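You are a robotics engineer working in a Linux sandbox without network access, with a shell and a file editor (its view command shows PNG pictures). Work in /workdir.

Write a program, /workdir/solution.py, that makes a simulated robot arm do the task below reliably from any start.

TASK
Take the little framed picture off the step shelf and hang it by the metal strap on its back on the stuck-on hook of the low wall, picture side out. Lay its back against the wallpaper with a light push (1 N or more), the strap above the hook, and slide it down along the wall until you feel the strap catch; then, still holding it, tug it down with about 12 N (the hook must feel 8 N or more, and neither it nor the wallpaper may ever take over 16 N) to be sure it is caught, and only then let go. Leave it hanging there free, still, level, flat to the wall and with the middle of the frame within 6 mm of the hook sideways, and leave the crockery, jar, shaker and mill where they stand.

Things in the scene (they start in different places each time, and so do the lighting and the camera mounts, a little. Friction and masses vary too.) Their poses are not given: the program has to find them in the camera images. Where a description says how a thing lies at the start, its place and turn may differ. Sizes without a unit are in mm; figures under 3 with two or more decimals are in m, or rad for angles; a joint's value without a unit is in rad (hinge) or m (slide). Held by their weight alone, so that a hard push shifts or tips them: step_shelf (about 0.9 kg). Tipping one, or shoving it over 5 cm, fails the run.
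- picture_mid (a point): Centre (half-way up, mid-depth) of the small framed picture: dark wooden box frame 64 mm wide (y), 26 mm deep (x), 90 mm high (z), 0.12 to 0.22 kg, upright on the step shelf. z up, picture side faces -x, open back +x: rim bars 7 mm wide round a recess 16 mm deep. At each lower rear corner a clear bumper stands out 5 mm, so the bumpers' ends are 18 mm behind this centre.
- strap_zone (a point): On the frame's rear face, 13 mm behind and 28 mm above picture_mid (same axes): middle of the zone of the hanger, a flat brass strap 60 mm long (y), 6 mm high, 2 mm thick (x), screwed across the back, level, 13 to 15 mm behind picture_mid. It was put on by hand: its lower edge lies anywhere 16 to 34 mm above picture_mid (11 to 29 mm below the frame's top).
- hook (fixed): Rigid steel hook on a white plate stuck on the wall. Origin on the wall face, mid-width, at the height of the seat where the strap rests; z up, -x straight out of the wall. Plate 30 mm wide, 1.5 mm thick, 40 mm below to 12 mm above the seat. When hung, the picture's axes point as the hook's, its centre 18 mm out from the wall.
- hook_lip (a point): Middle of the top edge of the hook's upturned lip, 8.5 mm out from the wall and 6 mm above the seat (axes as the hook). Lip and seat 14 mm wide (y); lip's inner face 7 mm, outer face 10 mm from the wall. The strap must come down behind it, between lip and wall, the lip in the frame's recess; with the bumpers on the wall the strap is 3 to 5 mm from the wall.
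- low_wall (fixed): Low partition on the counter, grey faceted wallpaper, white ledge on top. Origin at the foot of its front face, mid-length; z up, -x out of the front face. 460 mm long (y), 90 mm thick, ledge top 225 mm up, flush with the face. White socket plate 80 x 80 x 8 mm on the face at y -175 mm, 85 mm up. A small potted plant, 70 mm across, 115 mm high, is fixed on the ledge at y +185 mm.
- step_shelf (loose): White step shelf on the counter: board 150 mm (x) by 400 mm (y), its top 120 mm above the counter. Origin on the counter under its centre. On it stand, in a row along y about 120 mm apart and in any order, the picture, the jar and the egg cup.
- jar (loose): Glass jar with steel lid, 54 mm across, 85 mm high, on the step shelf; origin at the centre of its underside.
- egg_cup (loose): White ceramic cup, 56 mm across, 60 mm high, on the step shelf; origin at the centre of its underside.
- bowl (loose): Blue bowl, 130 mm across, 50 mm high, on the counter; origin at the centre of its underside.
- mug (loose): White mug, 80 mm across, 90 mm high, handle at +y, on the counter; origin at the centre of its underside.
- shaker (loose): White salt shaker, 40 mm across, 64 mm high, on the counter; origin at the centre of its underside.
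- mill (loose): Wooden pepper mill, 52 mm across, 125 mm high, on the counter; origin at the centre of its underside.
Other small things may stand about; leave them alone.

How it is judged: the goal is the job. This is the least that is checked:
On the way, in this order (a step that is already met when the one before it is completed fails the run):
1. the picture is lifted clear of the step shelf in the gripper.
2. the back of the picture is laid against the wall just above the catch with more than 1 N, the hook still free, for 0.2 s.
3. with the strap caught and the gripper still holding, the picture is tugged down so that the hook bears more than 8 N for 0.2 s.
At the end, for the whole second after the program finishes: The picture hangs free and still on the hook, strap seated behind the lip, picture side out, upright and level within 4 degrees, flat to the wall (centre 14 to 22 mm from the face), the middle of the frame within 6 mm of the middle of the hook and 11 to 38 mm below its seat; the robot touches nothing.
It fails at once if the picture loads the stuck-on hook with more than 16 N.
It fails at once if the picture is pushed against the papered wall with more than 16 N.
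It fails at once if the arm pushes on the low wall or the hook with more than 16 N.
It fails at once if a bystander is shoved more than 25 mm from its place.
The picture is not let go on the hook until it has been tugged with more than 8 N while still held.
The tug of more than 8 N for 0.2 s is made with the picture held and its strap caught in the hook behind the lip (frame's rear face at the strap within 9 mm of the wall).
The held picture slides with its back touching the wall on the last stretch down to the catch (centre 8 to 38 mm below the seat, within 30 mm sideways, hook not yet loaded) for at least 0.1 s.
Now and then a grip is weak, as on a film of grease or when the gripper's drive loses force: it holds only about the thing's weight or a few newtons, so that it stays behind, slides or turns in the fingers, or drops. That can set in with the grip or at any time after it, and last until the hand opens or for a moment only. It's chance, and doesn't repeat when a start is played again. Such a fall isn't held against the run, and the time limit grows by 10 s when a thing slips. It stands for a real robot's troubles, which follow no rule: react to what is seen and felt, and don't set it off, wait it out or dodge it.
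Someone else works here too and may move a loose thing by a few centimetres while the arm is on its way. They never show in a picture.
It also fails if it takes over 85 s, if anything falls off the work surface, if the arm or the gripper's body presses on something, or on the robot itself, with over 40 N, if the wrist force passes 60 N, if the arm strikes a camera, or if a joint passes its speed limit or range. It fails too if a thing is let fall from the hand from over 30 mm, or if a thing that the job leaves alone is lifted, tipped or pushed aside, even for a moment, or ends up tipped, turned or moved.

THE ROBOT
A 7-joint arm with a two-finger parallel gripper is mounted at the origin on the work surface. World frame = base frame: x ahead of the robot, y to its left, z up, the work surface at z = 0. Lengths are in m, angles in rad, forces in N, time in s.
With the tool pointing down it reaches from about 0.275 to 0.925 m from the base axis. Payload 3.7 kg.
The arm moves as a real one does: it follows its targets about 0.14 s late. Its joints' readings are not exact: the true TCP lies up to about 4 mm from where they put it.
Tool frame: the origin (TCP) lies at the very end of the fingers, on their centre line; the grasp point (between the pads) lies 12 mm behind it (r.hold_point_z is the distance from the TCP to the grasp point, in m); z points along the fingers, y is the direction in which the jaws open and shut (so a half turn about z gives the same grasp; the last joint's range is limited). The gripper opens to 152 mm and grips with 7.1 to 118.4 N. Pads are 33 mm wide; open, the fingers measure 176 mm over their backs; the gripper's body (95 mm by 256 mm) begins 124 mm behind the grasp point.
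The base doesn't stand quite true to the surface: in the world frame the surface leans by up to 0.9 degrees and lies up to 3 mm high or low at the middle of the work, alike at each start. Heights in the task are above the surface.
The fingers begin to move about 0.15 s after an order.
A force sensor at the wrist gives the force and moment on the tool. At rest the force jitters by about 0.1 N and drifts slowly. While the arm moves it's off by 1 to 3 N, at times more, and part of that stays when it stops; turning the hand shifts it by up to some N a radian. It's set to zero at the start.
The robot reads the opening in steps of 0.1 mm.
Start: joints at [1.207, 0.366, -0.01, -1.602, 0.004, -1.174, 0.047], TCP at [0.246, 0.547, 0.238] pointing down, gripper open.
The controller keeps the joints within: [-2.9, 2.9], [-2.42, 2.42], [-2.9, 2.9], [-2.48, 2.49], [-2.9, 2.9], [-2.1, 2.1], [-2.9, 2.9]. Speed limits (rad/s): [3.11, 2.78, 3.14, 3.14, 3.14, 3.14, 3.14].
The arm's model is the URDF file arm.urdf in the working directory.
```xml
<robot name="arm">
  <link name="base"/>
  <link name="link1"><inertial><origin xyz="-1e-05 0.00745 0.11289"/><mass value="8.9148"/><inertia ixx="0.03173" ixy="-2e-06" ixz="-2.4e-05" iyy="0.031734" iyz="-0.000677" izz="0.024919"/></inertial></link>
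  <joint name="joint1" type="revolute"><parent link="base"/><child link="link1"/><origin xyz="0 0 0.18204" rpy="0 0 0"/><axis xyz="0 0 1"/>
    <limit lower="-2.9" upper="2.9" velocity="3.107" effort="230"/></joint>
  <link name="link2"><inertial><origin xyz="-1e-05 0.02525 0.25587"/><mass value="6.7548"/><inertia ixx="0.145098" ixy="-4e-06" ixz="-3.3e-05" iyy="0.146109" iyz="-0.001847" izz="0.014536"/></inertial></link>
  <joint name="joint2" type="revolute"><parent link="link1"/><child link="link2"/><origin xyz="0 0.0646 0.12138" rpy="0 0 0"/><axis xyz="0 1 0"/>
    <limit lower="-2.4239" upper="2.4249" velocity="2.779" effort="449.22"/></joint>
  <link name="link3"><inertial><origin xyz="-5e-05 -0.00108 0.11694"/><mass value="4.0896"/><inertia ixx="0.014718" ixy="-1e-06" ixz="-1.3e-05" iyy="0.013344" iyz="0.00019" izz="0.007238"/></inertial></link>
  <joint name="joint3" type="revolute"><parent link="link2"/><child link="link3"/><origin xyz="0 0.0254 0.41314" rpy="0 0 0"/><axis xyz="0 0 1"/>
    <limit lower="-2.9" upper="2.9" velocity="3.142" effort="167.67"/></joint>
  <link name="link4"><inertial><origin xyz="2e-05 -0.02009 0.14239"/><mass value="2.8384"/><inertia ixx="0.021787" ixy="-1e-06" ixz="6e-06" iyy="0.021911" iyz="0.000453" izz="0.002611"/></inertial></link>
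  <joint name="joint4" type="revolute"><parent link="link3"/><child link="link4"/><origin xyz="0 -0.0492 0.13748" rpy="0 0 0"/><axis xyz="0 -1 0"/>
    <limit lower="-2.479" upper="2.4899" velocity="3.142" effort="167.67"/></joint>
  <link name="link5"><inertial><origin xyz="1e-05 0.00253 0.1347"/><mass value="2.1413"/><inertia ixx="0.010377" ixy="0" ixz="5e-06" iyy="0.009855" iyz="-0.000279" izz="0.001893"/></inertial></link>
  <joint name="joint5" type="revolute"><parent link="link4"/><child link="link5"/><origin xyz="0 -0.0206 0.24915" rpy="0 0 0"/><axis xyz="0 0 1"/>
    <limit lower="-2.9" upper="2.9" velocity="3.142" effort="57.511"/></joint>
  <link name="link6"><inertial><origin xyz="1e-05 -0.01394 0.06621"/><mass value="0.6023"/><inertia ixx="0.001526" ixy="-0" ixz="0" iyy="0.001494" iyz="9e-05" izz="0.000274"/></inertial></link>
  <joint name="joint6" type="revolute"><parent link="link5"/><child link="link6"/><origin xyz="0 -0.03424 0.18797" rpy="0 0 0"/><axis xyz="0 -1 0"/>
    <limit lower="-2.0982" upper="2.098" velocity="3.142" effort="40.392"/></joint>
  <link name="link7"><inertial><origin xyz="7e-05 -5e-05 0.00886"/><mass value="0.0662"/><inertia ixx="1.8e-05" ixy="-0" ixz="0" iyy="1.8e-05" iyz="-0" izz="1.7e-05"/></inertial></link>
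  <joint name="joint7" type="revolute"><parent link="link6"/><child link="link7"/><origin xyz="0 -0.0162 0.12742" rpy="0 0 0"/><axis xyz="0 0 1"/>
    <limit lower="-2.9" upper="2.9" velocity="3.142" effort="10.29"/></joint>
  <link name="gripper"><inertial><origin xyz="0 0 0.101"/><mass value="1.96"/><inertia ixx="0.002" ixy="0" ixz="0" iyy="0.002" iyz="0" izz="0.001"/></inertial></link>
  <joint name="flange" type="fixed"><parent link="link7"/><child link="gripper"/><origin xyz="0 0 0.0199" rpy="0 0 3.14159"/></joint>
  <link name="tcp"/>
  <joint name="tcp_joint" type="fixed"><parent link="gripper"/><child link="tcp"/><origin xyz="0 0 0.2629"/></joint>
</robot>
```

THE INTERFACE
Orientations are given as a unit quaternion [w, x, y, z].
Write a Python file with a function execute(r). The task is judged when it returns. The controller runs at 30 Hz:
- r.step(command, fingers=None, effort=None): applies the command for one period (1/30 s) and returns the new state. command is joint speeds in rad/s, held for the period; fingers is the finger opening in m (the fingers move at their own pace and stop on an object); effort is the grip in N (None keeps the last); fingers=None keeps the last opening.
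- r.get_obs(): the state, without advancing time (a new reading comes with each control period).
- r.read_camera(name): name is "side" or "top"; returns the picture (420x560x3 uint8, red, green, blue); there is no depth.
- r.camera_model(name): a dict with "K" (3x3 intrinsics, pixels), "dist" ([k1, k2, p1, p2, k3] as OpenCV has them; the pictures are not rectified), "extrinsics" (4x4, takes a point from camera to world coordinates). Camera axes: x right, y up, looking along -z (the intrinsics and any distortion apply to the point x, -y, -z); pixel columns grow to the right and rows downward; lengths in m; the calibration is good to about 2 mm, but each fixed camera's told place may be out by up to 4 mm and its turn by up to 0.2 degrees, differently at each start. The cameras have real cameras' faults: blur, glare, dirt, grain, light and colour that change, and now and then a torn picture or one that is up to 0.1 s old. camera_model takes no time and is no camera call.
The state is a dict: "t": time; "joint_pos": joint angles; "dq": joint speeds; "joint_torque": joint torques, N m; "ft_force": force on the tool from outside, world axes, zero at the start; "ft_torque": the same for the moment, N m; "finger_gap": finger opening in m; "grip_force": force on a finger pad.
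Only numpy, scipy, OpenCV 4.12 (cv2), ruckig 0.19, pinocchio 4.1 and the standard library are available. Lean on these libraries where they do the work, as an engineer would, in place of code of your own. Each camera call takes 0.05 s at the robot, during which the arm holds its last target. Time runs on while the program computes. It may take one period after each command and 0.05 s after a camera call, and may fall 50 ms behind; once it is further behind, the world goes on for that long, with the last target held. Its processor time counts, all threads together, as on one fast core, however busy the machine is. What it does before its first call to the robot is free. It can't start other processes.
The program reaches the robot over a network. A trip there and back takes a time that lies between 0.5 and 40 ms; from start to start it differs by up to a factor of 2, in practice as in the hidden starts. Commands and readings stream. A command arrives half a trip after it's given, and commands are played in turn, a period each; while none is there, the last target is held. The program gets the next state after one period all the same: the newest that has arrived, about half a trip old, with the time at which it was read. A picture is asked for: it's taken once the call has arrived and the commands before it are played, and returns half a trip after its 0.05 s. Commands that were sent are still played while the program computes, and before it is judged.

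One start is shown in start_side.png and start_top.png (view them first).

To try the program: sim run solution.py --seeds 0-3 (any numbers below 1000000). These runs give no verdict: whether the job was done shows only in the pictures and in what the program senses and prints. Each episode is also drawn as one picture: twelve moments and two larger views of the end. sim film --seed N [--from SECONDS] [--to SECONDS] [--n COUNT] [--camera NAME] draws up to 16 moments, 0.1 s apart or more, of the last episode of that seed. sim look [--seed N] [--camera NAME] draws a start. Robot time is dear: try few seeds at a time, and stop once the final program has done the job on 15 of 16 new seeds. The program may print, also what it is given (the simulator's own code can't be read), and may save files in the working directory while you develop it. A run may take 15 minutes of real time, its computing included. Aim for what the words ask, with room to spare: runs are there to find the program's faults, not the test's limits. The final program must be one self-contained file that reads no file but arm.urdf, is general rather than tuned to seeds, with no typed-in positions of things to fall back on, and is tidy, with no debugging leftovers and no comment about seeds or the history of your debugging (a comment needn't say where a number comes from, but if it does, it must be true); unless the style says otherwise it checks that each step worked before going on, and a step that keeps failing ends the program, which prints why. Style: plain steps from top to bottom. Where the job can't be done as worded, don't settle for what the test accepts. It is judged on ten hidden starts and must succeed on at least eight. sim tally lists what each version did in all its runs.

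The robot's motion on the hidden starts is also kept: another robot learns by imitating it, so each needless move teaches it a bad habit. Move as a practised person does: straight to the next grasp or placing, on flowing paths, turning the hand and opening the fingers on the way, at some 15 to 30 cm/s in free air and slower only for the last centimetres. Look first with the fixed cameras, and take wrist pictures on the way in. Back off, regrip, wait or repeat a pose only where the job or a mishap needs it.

View /workdir/start_side.png

View /workdir/start_top.png

```bash
cd /workdir; ls -la; sim --help; sim run --help; sim look --help; sim film --help; nproc; python -c "import matplotlib; print(matplotlib.__version__)"
```

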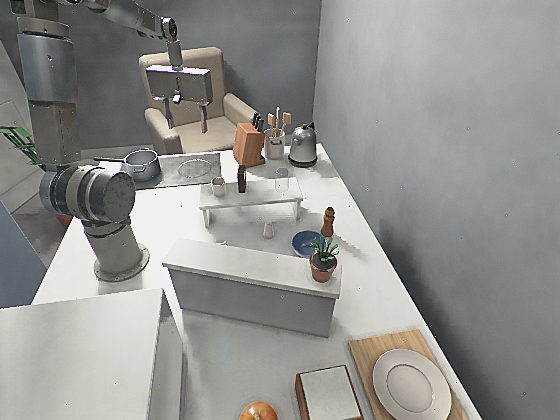

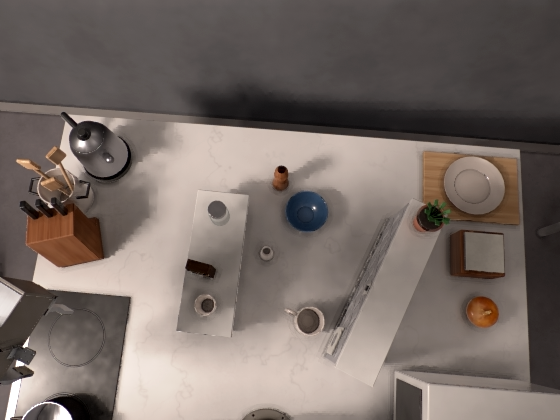

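```text
total 632
drwxr-xr-x  3 agent agent   4096 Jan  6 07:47 .
drwxr-xr-x 23 root  root    4096 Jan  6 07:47 ..
-rw-r--r--  1 agent agent   3485 Jan  1  1970 arm.urdf
drwxr-xr-x  2 agent agent   4096 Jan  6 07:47 pics
-rw-r--r--  1 agent agent 379346 Jan  1  1970 start_side.png
-rw-r--r--  1 agent agent 249464 Jan  1  1970 start_top.png
usage: sim [-h] {run,look,film,tally} ...

positional arguments:
  {run,look,film,tally}

options:
  -h, --help            show this help message and exit
usage: sim run [-h] [--seeds SEEDS] [--film] program

positional arguments:
  program

options:
  -h, --help     show this help message and exit
  --seeds SEEDS
  --film
usage: sim look [-h] [--seed SEED] [--camera CAMERA]

options:
  -h, --help       show this help message and exit
  --seed SEED
  --camera CAMERA
usage: sim film [-h] [--seed SEED] [--from START] [--to STOP] [--n N]
                [--camera CAMERA]

options:
  -h, --help       show this help message and exit
  --seed SEED
  --from START
  --to STOP
  --n N
  --camera CAMERA
4
Traceback (most recent call last):
  File "<string>", line 1, in <module>
    import matplotlib; print(matplotlib.__version__)
    ^^^^^^^^^^^^^^^^^
ModuleNotFoundError: No module named 'matplotlib'
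```

```bash
cd /workdir; for s in 0 1 2; do sim look --seed $s; done; ls -la pics; sim tally; python -c "import PIL; print(PIL.__version__)"; pip list 2>/dev/null
```

```text
picture: /workdir/pics/look_1.png
picture: /workdir/pics/look_2.png
picture: /workdir/pics/look_3.png
total 1112
drwxr-xr-x 2 agent agent   4096 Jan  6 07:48 .
drwxr-xr-x 3 agent agent   4096 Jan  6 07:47 ..
-rw-r--r-- 1 agent agent 379874 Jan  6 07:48 look_1.png
-rw-r--r-- 1 agent agent 370637 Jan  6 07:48 look_2.png
-rw-r--r-- 1 agent agent 376677 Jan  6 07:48 look_3.png
no runs yet
12.3.0
```

```bash
cd /workdir; mkdir -p dev data; cat > dev/grab.py <<'E'
import numpy as np, pickle, time, os
def execute(r):
    d={'obs':r.get_obs(),'hz':r.hold_point_z}
    for c in ('top','side'):
        d[c+'_m']=r.camera_model(c)
        d[c]=[r.read_camera(c) for _ in range(6)]
    d['obs2']=r.get_obs()
    n=len(os.listdir('/workdir/data'))
    pickle.dump(d,open('/workdir/data/g%03d_%d.pkl'%(n,int(time.time()*1000)%100000),'wb'))
    np.set_printoptions(precision=4,suppress=True)
    print(n,d['top_m'],d['side_m'],d['obs'],d['obs2']['t'],dir(r))
E
time sim run dev/grab.py --seeds 0-1; ls data pics
```

View /workdir/pics/look_1.png

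```text
seed 0: ran (2.36 s)
  peaks (forces smoothed over 0.04 s; joint_speed as a share of its limit): {'wrist_N': 0.05, 'joint_speed': 0.0}
  printed:
    0 {'K': array([[412.7375,   0.    , 267.425 ],
           [  0.    , 412.7375, 230.4125],
           [  0.    ,   0.    ,   1.    ]]), 'dist': array([-0.0166,  0.    ,  0.    ,  0.    ,  0.    ]), 'extrinsics': array([[-0.0228,  0.9729, -0.2299,  0.3341],
           [-0.9997, -0.0222,  0.005 ,  0.0204],
           [-0.0002,  0.23  ,  0.9732,  1.2461],
           [ 0.    ,  0.    ,  0.    ,  1.    ]])} {'K': array([[320.5563,   0.    , 281.67  ],
           [  0.    , 320.6525, 203.8388],
           [  0.    ,   0.    ,   1.    ]]), 'dist': array([-0.0326,  0.0369, -0.0002, -0.0002, -0.0128]), 'extrinsics': array([[ 0.9761,  0.1262, -0.1767,  0.399 ],
           [-0.2167,  0.617 , -0.7566, -0.8455],
           [ 0.0135,  0.7768,  0.6296,  0.8517],
           [ 0.    ,  0.    ,  0.    ,  1.    ]])} {'t': 0.0, 'joint_pos': array([ 1.2068,  0.3669, -0.01  , -1.6026,  0.004 , -1.1737,  0.0468]), 'dq': array([-0.0018, -0.0008, -0.0016, -0.0002,  0.001 ,  0.0034,  0.0001]), 'joint_torque': array([  0.2623, -49.8904,  -2.2983,  21.2058,  -1.1225,  -0.042 ,
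             0.006 ]), 'ft_force': array([0., 0., 0.]), 'ft_torque': array([-0.0014, -0.0009, -0.0021]), 'grip_force': 0.0, 'finger_gap': 0.15242699999999998} 1.0417 ['Unreachable', '__class__', '__delattr__', '__dict__', '__dir__', '__doc__', '__eq__', '__format__', '__ge__', '__getattribute__', '__getstate__', '__gt__', '__hash__', '__init__', '__init_subclass__', '__le__', '__lt__', '__module__', '__ne__', '__new__', '__reduce__', '__reduce_ex__', '__repr__', '__setattr__', '__sizeof__', '__str__', '__subclasshook__', '__weakref__', 'camera_model', 'get_obs', 'hold_point_z', 'read_camera', 'step']
seed 1: ran (2.28 s)
  peaks (forces smoothed over 0.04 s; joint_speed as a share of its limit): {'wrist_N': 0.05, 'joint_speed': 0.0}
  printed:
    1 {'K': array([[412.7375,   0.    , 267.425 ],
           [  0.    , 412.7375, 230.4125],
           [  0.    ,   0.    ,   1.    ]]), 'dist': array([-0.0166,  0.    ,  0.    ,  0.    ,  0.    ]), 'extrinsics': array([[-0.0386,  0.9707, -0.2373,  0.3189],
           [-0.9992, -0.0391,  0.0026,  0.0302],
           [-0.0068,  0.2372,  0.9714,  1.2686],
           [ 0.    ,  0.    ,  0.    ,  1.    ]])} {'K': array([[320.5563,   0.    , 281.67  ],
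           [  0.    , 320.6525, 203.8388],
           [  0.    ,   0.    ,   1.    ]]), 'dist': array([-0.0326,  0.0369, -0.0002, -0.0002, -0.0128]), 'extrinsics': array([[ 0.9712,  0.1635, -0.1732,  0.3984],
           [-0.2376,  0.6176, -0.7497, -0.8309],
           [-0.0156,  0.7693,  0.6387,  0.8658],
           [ 0.    ,  0.    ,  0.    ,  1.    ]])} {'t': 0.0, 'joint_pos': array([ 1.2068,  0.3669, -0.01  , -1.6026,  0.004 , -1.1737,  0.0468]), 'dq': array([-0.0015, -0.0001,  0.002 ,  0.0014,  0.0012,  0.0019,  0.0006]), 'joint_torque': array([  0.2632, -49.884 ,  -2.2952,  21.2135,  -1.1168,  -0.0395,
             0.0059]), 'ft_force': array([0., 0., 0.]), 'ft_torque': array([ 0.0021, -0.0047,  0.0014]), 'grip_force': 0.0, 'finger_gap': 0.15242699999999998} 0.9667 ['Unreachable', '__class__', '__delattr__', '__dict__', '__dir__', '__doc__', '__eq__', '__format__', '__ge__', '__getattribute__', '__getstate__', '__gt__', '__hash__', '__init__', '__init_subclass__', '__le__', '__lt__', '__module__', '__ne__', '__new__', '__reduce__', '__reduce_ex__', '__repr__', '__setattr__', '__sizeof__', '__str__', '__subclasshook__', '__weakref__', 'camera_model', 'get_obs', 'hold_point_z', 'read_camera', 'step']
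2 run
data:
g000_33607.pkl
g001_33701.pkl

pics:
look_1.png
look_2.png
look_3.png

real	0m3.906s
user	0m0.008s
sys	0m0.020s
```

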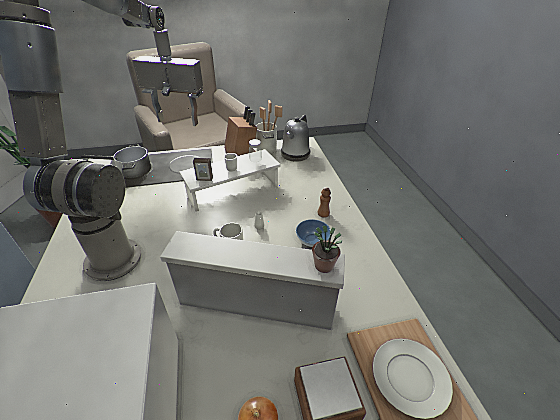

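```bash
cd /workdir; sed -i '/set_printoptions/d; s/^    print(n.*/    print(n)/; s/range(6)/range(4)/' dev/grab.py; sim run dev/grab.py --seeds 2-15 | grep -E "seed|^ +[0-9]+$" | paste - -; ls data
cat > dev/common.py <<'E'
import pickle,glob,numpy as np,cv2
def load(i):
    return pickle.load(open(sorted(glob.glob('/workdir/data/g*.pkl'))[i],'rb'))
def sheet(ims,cols,path):
    h=max(i.shape[0] for i in ims);w=max(i.shape[1] for i in ims)
    rows=-(-len(ims)//cols)
    o=np.zeros((h*rows,w*cols,3),np.uint8)
    for k,i in enumerate(ims):
        if i.ndim==2:i=np.dstack([i]*3)
        o[k//cols*h:k//cols*h+i.shape[0],k%cols*w:k%cols*w+i.shape[1]]=np.clip(i,0,255)
    cv2.imwrite(path,o[...,::-1])
E
cd dev; python -c "
from common import *
sheet([load(i)['top'][0][100:420,100:520] for i in range(16)],4,'/workdir/pics/a.png')
sheet([load(i)['side'][0][100:360,100:420] for i in range(16)],4,'/workdir/pics/b.png')"
```

View /workdir/pics/a.png

View /workdir/pics/b.png

```text
seed 2: ran (1.87 s)	    2
seed 3: ran (2.01 s)	    4
seed 4: ran (1.87 s)	    3
seed 5: ran (2.02 s)	    5
seed 6: ran (1.93 s)	    6
seed 7: ran (2.01 s)	    7
seed 8: ran (1.92 s)	    8
seed 9: ran (1.91 s)	    9
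seed 10: ran (1.97 s)	    10
seed 11: ran (2.01 s)	    11
seed 12: ran (1.92 s)	    12
seed 13: ran (1.87 s)	    13
seed 14: ran (2.02 s)	    14
seed 15: ran (1.89 s)	    15
g000_33607.pkl
g001_33701.pkl
g002_55924.pkl
g003_56995.pkl
g004_57038.pkl
g005_57298.pkl
g006_60430.pkl
g007_61827.pkl
g008_61948.pkl
g009_62217.pkl
g010_65095.pkl
g011_66577.pkl
g012_66585.pkl
g013_66968.pkl
g014_69081.pkl
g015_70280.pkl
```

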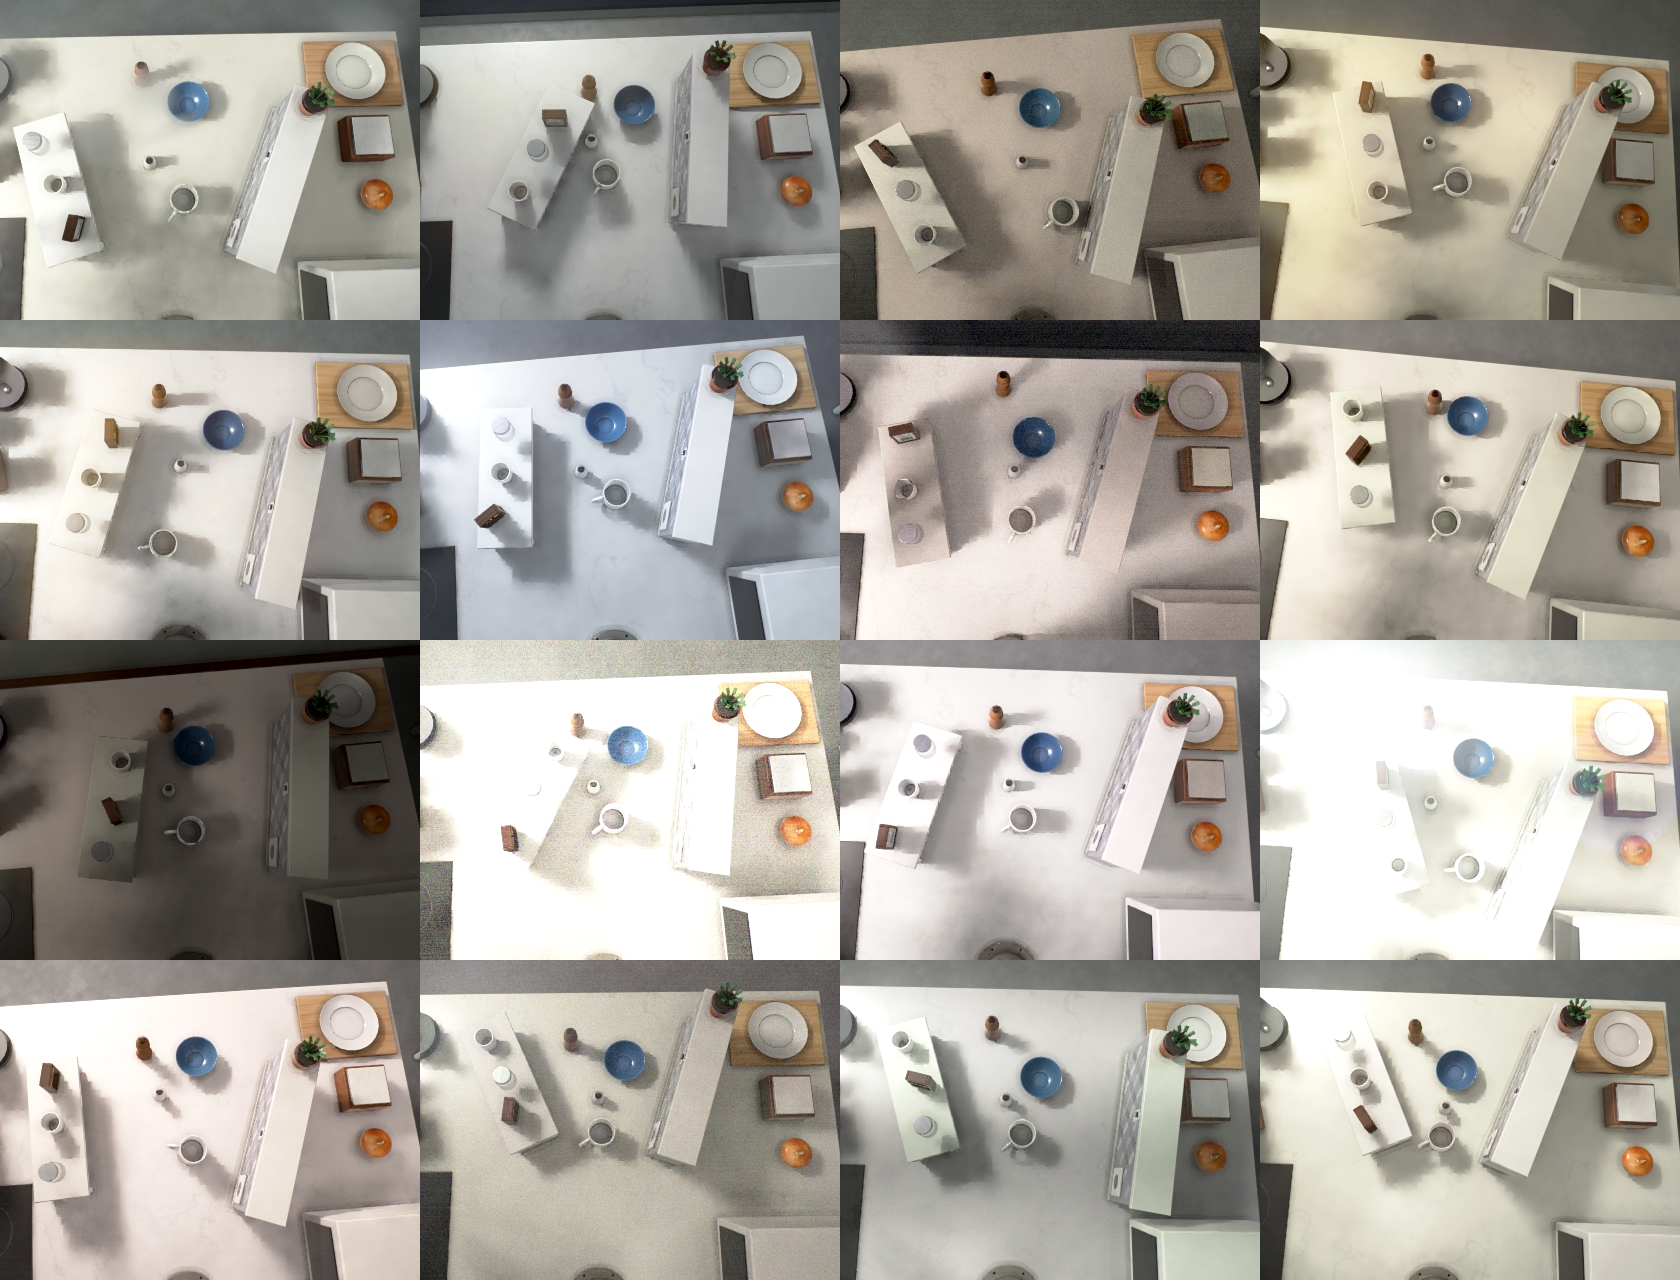

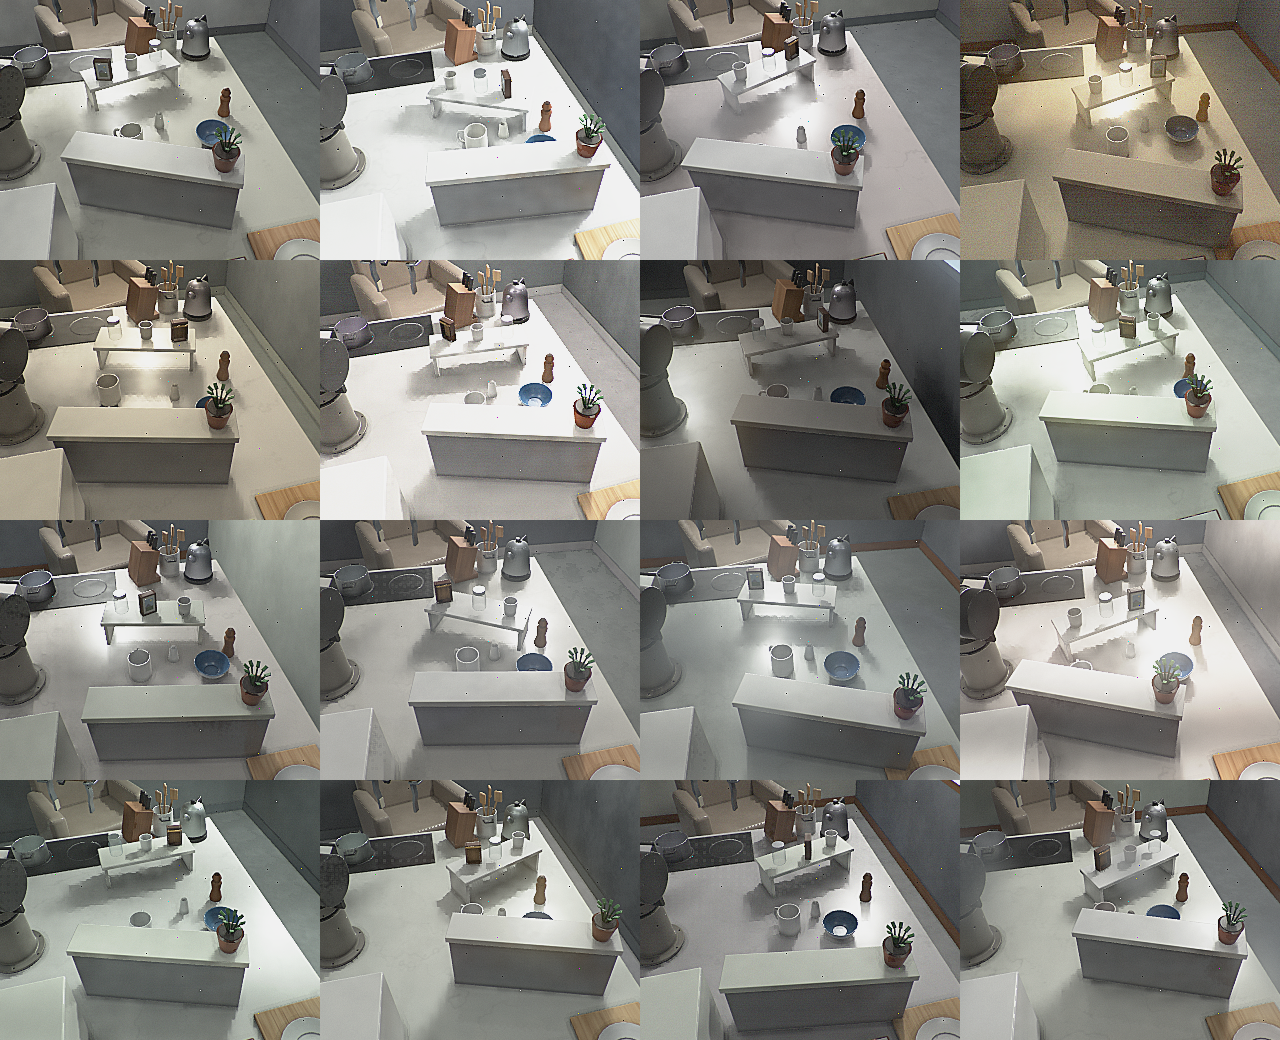

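```bash
cd /workdir/dev; cat > z.py <<'E'
from common import *
P=[(73,228),(135,118),(43,152),(107,97),(111,112),(70,197),(63,112),(98,130),(111,170),(90,198),(46,196),(123,133),(49,117),(90,150),(80,120),(105,158)]
S=[(103,68),(186,82),(152,48),(198,66),(179,70),(128,68),(183,60),(167,67),(147,82),(123,70),(115,58),(176,78),(174,54),(153,73),(168,68),(142,76)]
H=[(268,154),(267,134),(270,175),(293,162),(272,175),(260,145),(262,146),(271,158),(285,148),(273,126),(281,141),(285,175),(260,175),(262,96),(290,143),(257,130)]
def crop(im,p,h,s):
    x,y=p[0]+100,p[1]+100
    return cv2.resize(im[y-h:y+h,x-h:x+h],None,fx=s,fy=s,interpolation=cv2.INTER_CUBIC)
a=[];b=[]
for i in range(16):
    d=load(i);t=np.mean(d['top'],0);s=np.mean(d['side'],0)
    a+=[crop(t,P[i],22,5),crop(s,S[i],22,5)]
    c=crop(t,H[i],25,7);b.append((c-c.min())/(c.max()-c.min())*255)
sheet(a,8,'/workdir/pics/a.png');sheet(b,4,'/workdir/pics/b.png')
E
python z.py
```

View /workdir/pics/a.png

View /workdir/pics/b.png

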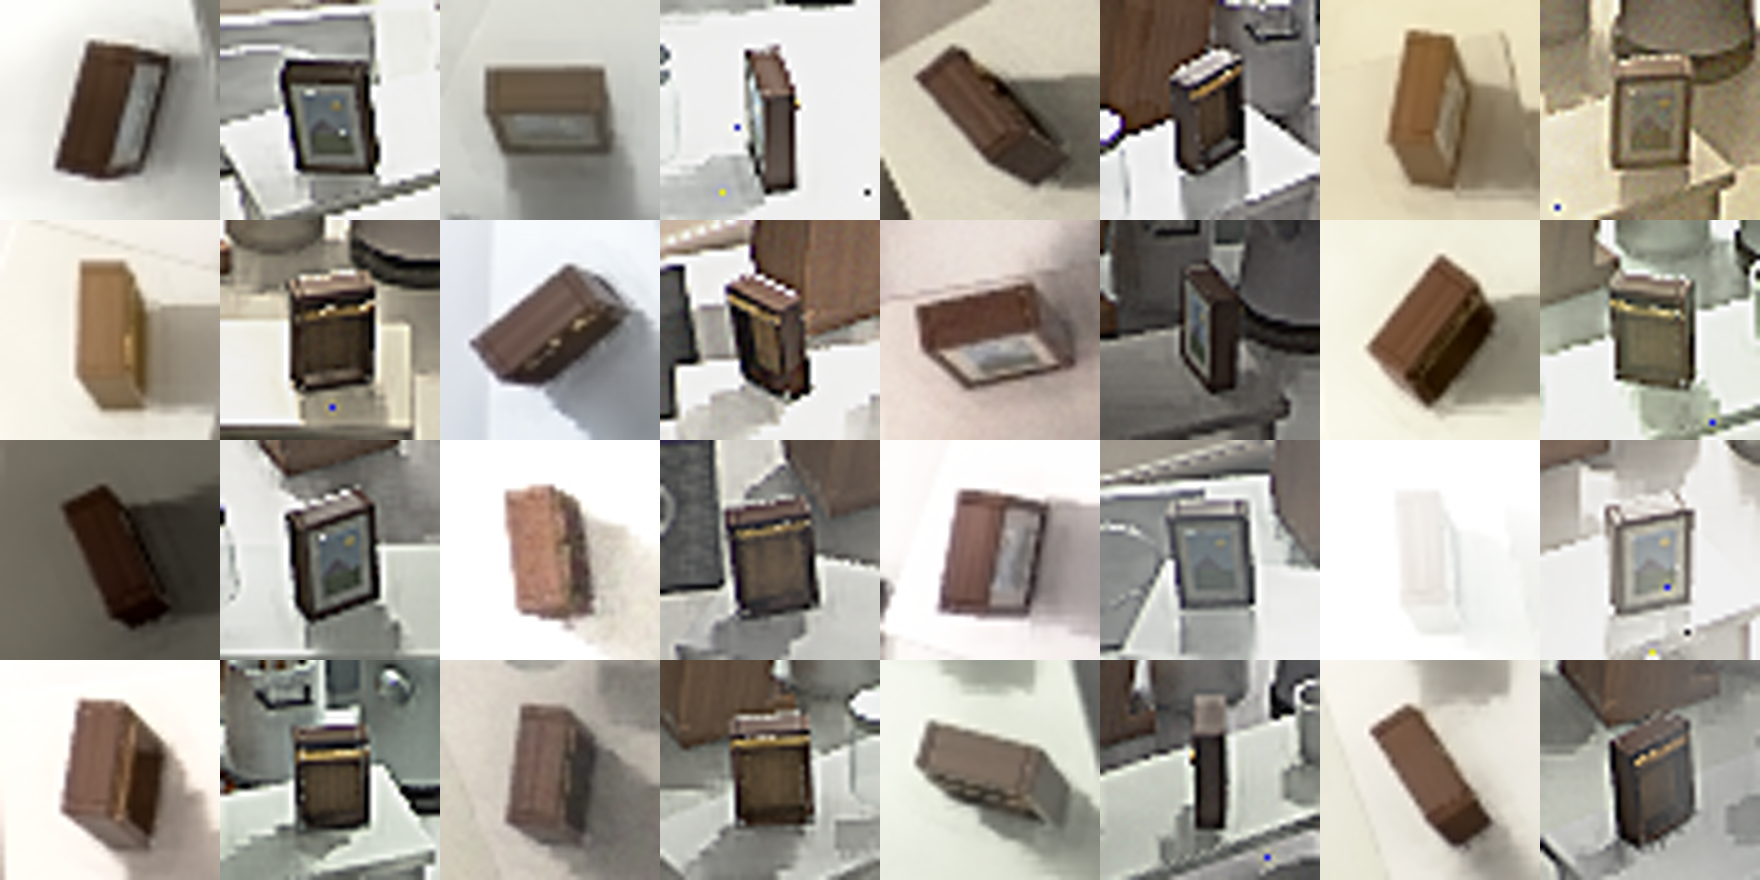

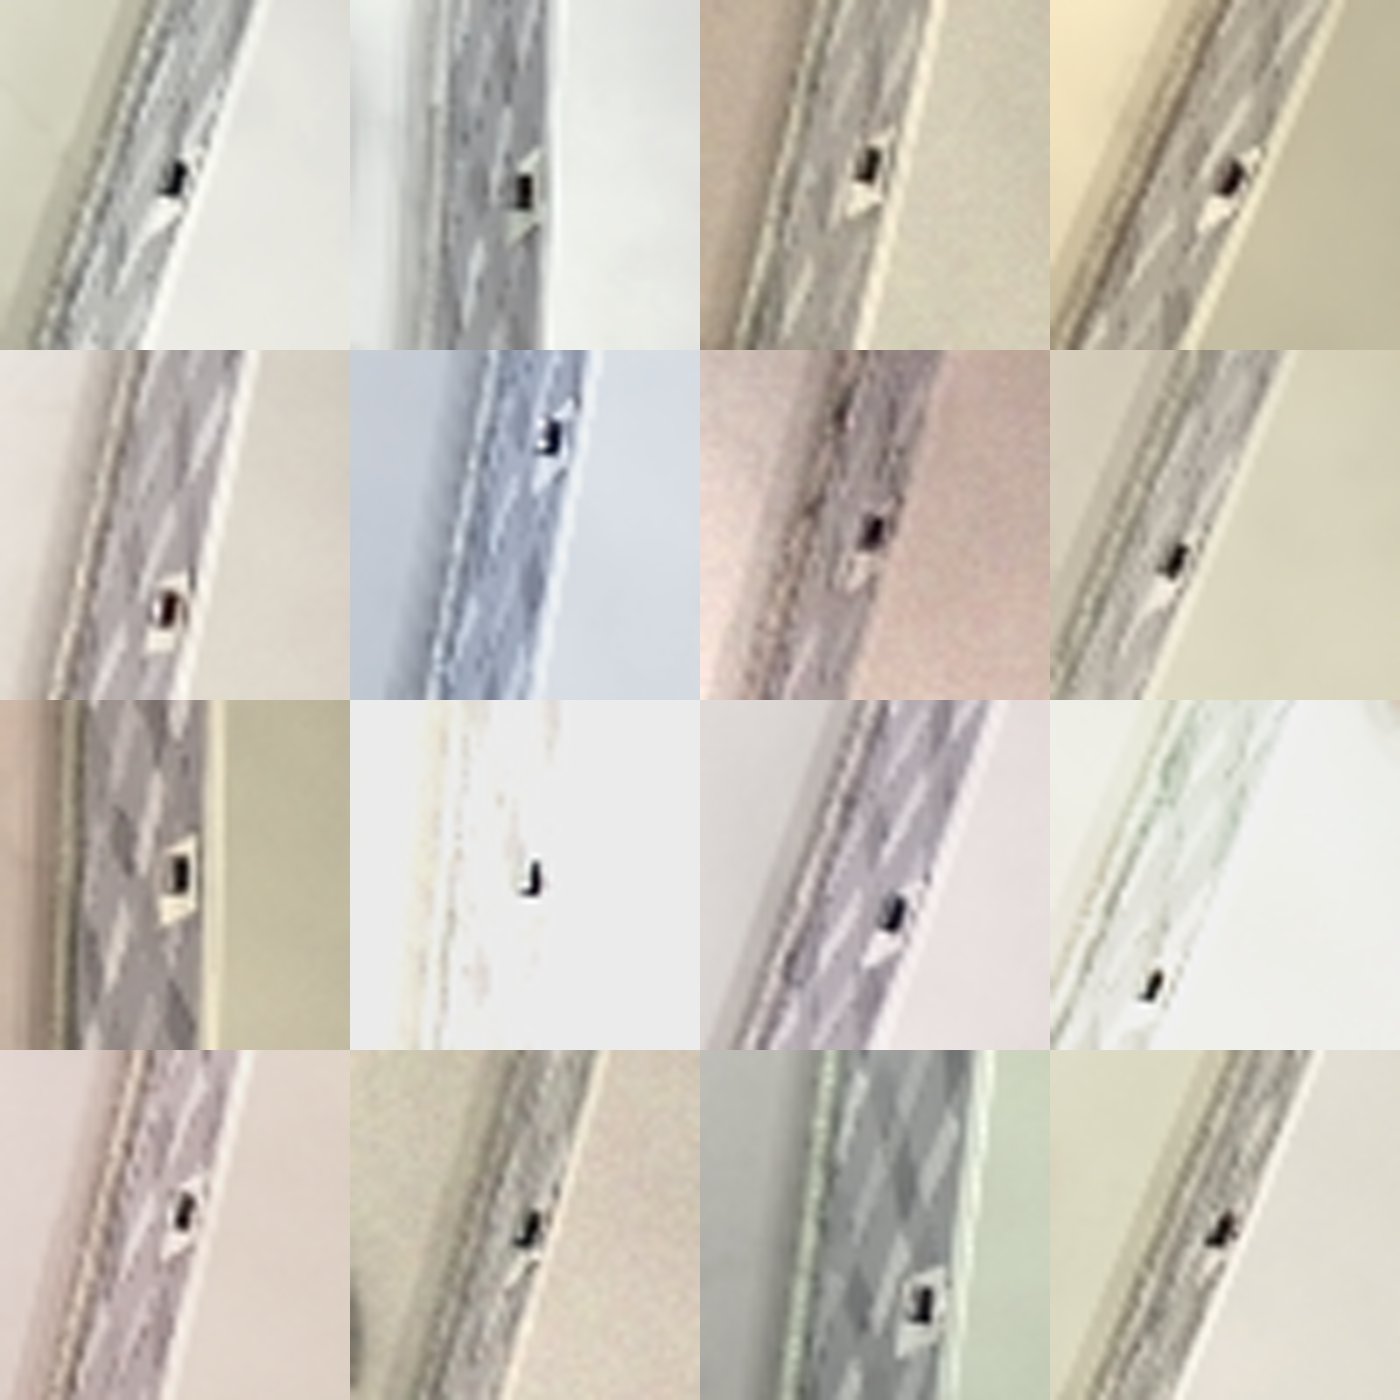

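```bash
cd /workdir/dev; python -c "
from common import *
def z(im,x0,y0,x1,y1,s): return cv2.resize(im[y0:y1,x0:x1],None,fx=s,fy=s,interpolation=cv2.INTER_CUBIC)
d=load(14);t=np.mean(d['top'],0);s=np.mean(d['side'],0)
d2=load(5);t2=np.mean(d2['top'],0);s2=np.mean(d2['side'],0)
sheet([z(t,340,145,470,375,4),z(t2,320,120,450,350,4),z(s2,110,10,240,150,5)],3,'/workdir/pics/a.png')
sheet([z(s,160,210,410,370,5),z(s2,170,200,420,360,5)],1,'/workdir/pics/b.png')
for i in range(16):
  d=load(i);print(i,d['top_m']['extrinsics'][:3,3].round(3),d['side_m']['extrinsics'][:3,3].round(3),np.std(np.array(d['top'],float),0).mean().round(1),np.std(np.array(d['side'],float),0).mean().round(1),[int(x.mean()) for x in d['top']])
"
```

View /workdir/pics/a.png

View /workdir/pics/b.png

```text
0 [0.334 0.02  1.246] [ 0.399 -0.845  0.852] 2.7 1.6 [141, 148, 148, 148, 148, 148]
1 [0.319 0.03  1.269] [ 0.398 -0.831  0.866] 0.4 2.4 [103, 103, 103, 103, 103, 103]
2 [0.329 0.048 1.272] [ 0.394 -0.828  0.887] 4.3 1.9 [103, 97, 103, 103]
3 [0.32  0.017 1.273] [ 0.414 -0.857  0.88 ] 4.0 8.5 [121, 122, 123, 122]
4 [0.342 0.031 1.273] [ 0.379 -0.824  0.851] 1.4 2.3 [142, 140, 142, 142]
5 [0.328 0.043 1.26 ] [ 0.383 -0.834  0.87 ] 4.6 3.4 [141, 154, 147, 147]
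6 [0.356 0.016 1.261] [ 0.4   -0.847  0.863] 4.8 3.8 [127, 127, 127, 127]
7 [0.316 0.022 1.252] [ 0.381 -0.851  0.871] 8.7 2.5 [137, 152, 129, 134]
8 [0.35  0.04  1.263] [ 0.414 -0.843  0.889] 4.2 2.3 [60, 61, 61, 63]
9 [0.327 0.029 1.272] [ 0.412 -0.83   0.875] 5.4 1.6 [204, 211, 206, 204]
10 [0.354 0.022 1.279] [ 0.416 -0.828  0.889] 4.3 5.3 [161, 161, 152, 161]
11 [0.326 0.023 1.278] [ 0.405 -0.847  0.892] 13.3 15.2 [208, 206, 202, 211]
12 [0.339 0.037 1.262] [ 0.383 -0.828  0.882] 1.2 6.4 [148, 149, 149, 150]
13 [0.352 0.027 1.274] [ 0.385 -0.839  0.88 ] 4.4 1.8 [122, 116, 116, 116]
14 [0.349 0.029 1.265] [ 0.39  -0.849  0.869] 12.5 2.4 [125, 122, 126, 113]
15 [0.324 0.035 1.272] [ 0.394 -0.835  0.881] 0.8 2.4 [140, 140, 140, 140]
```

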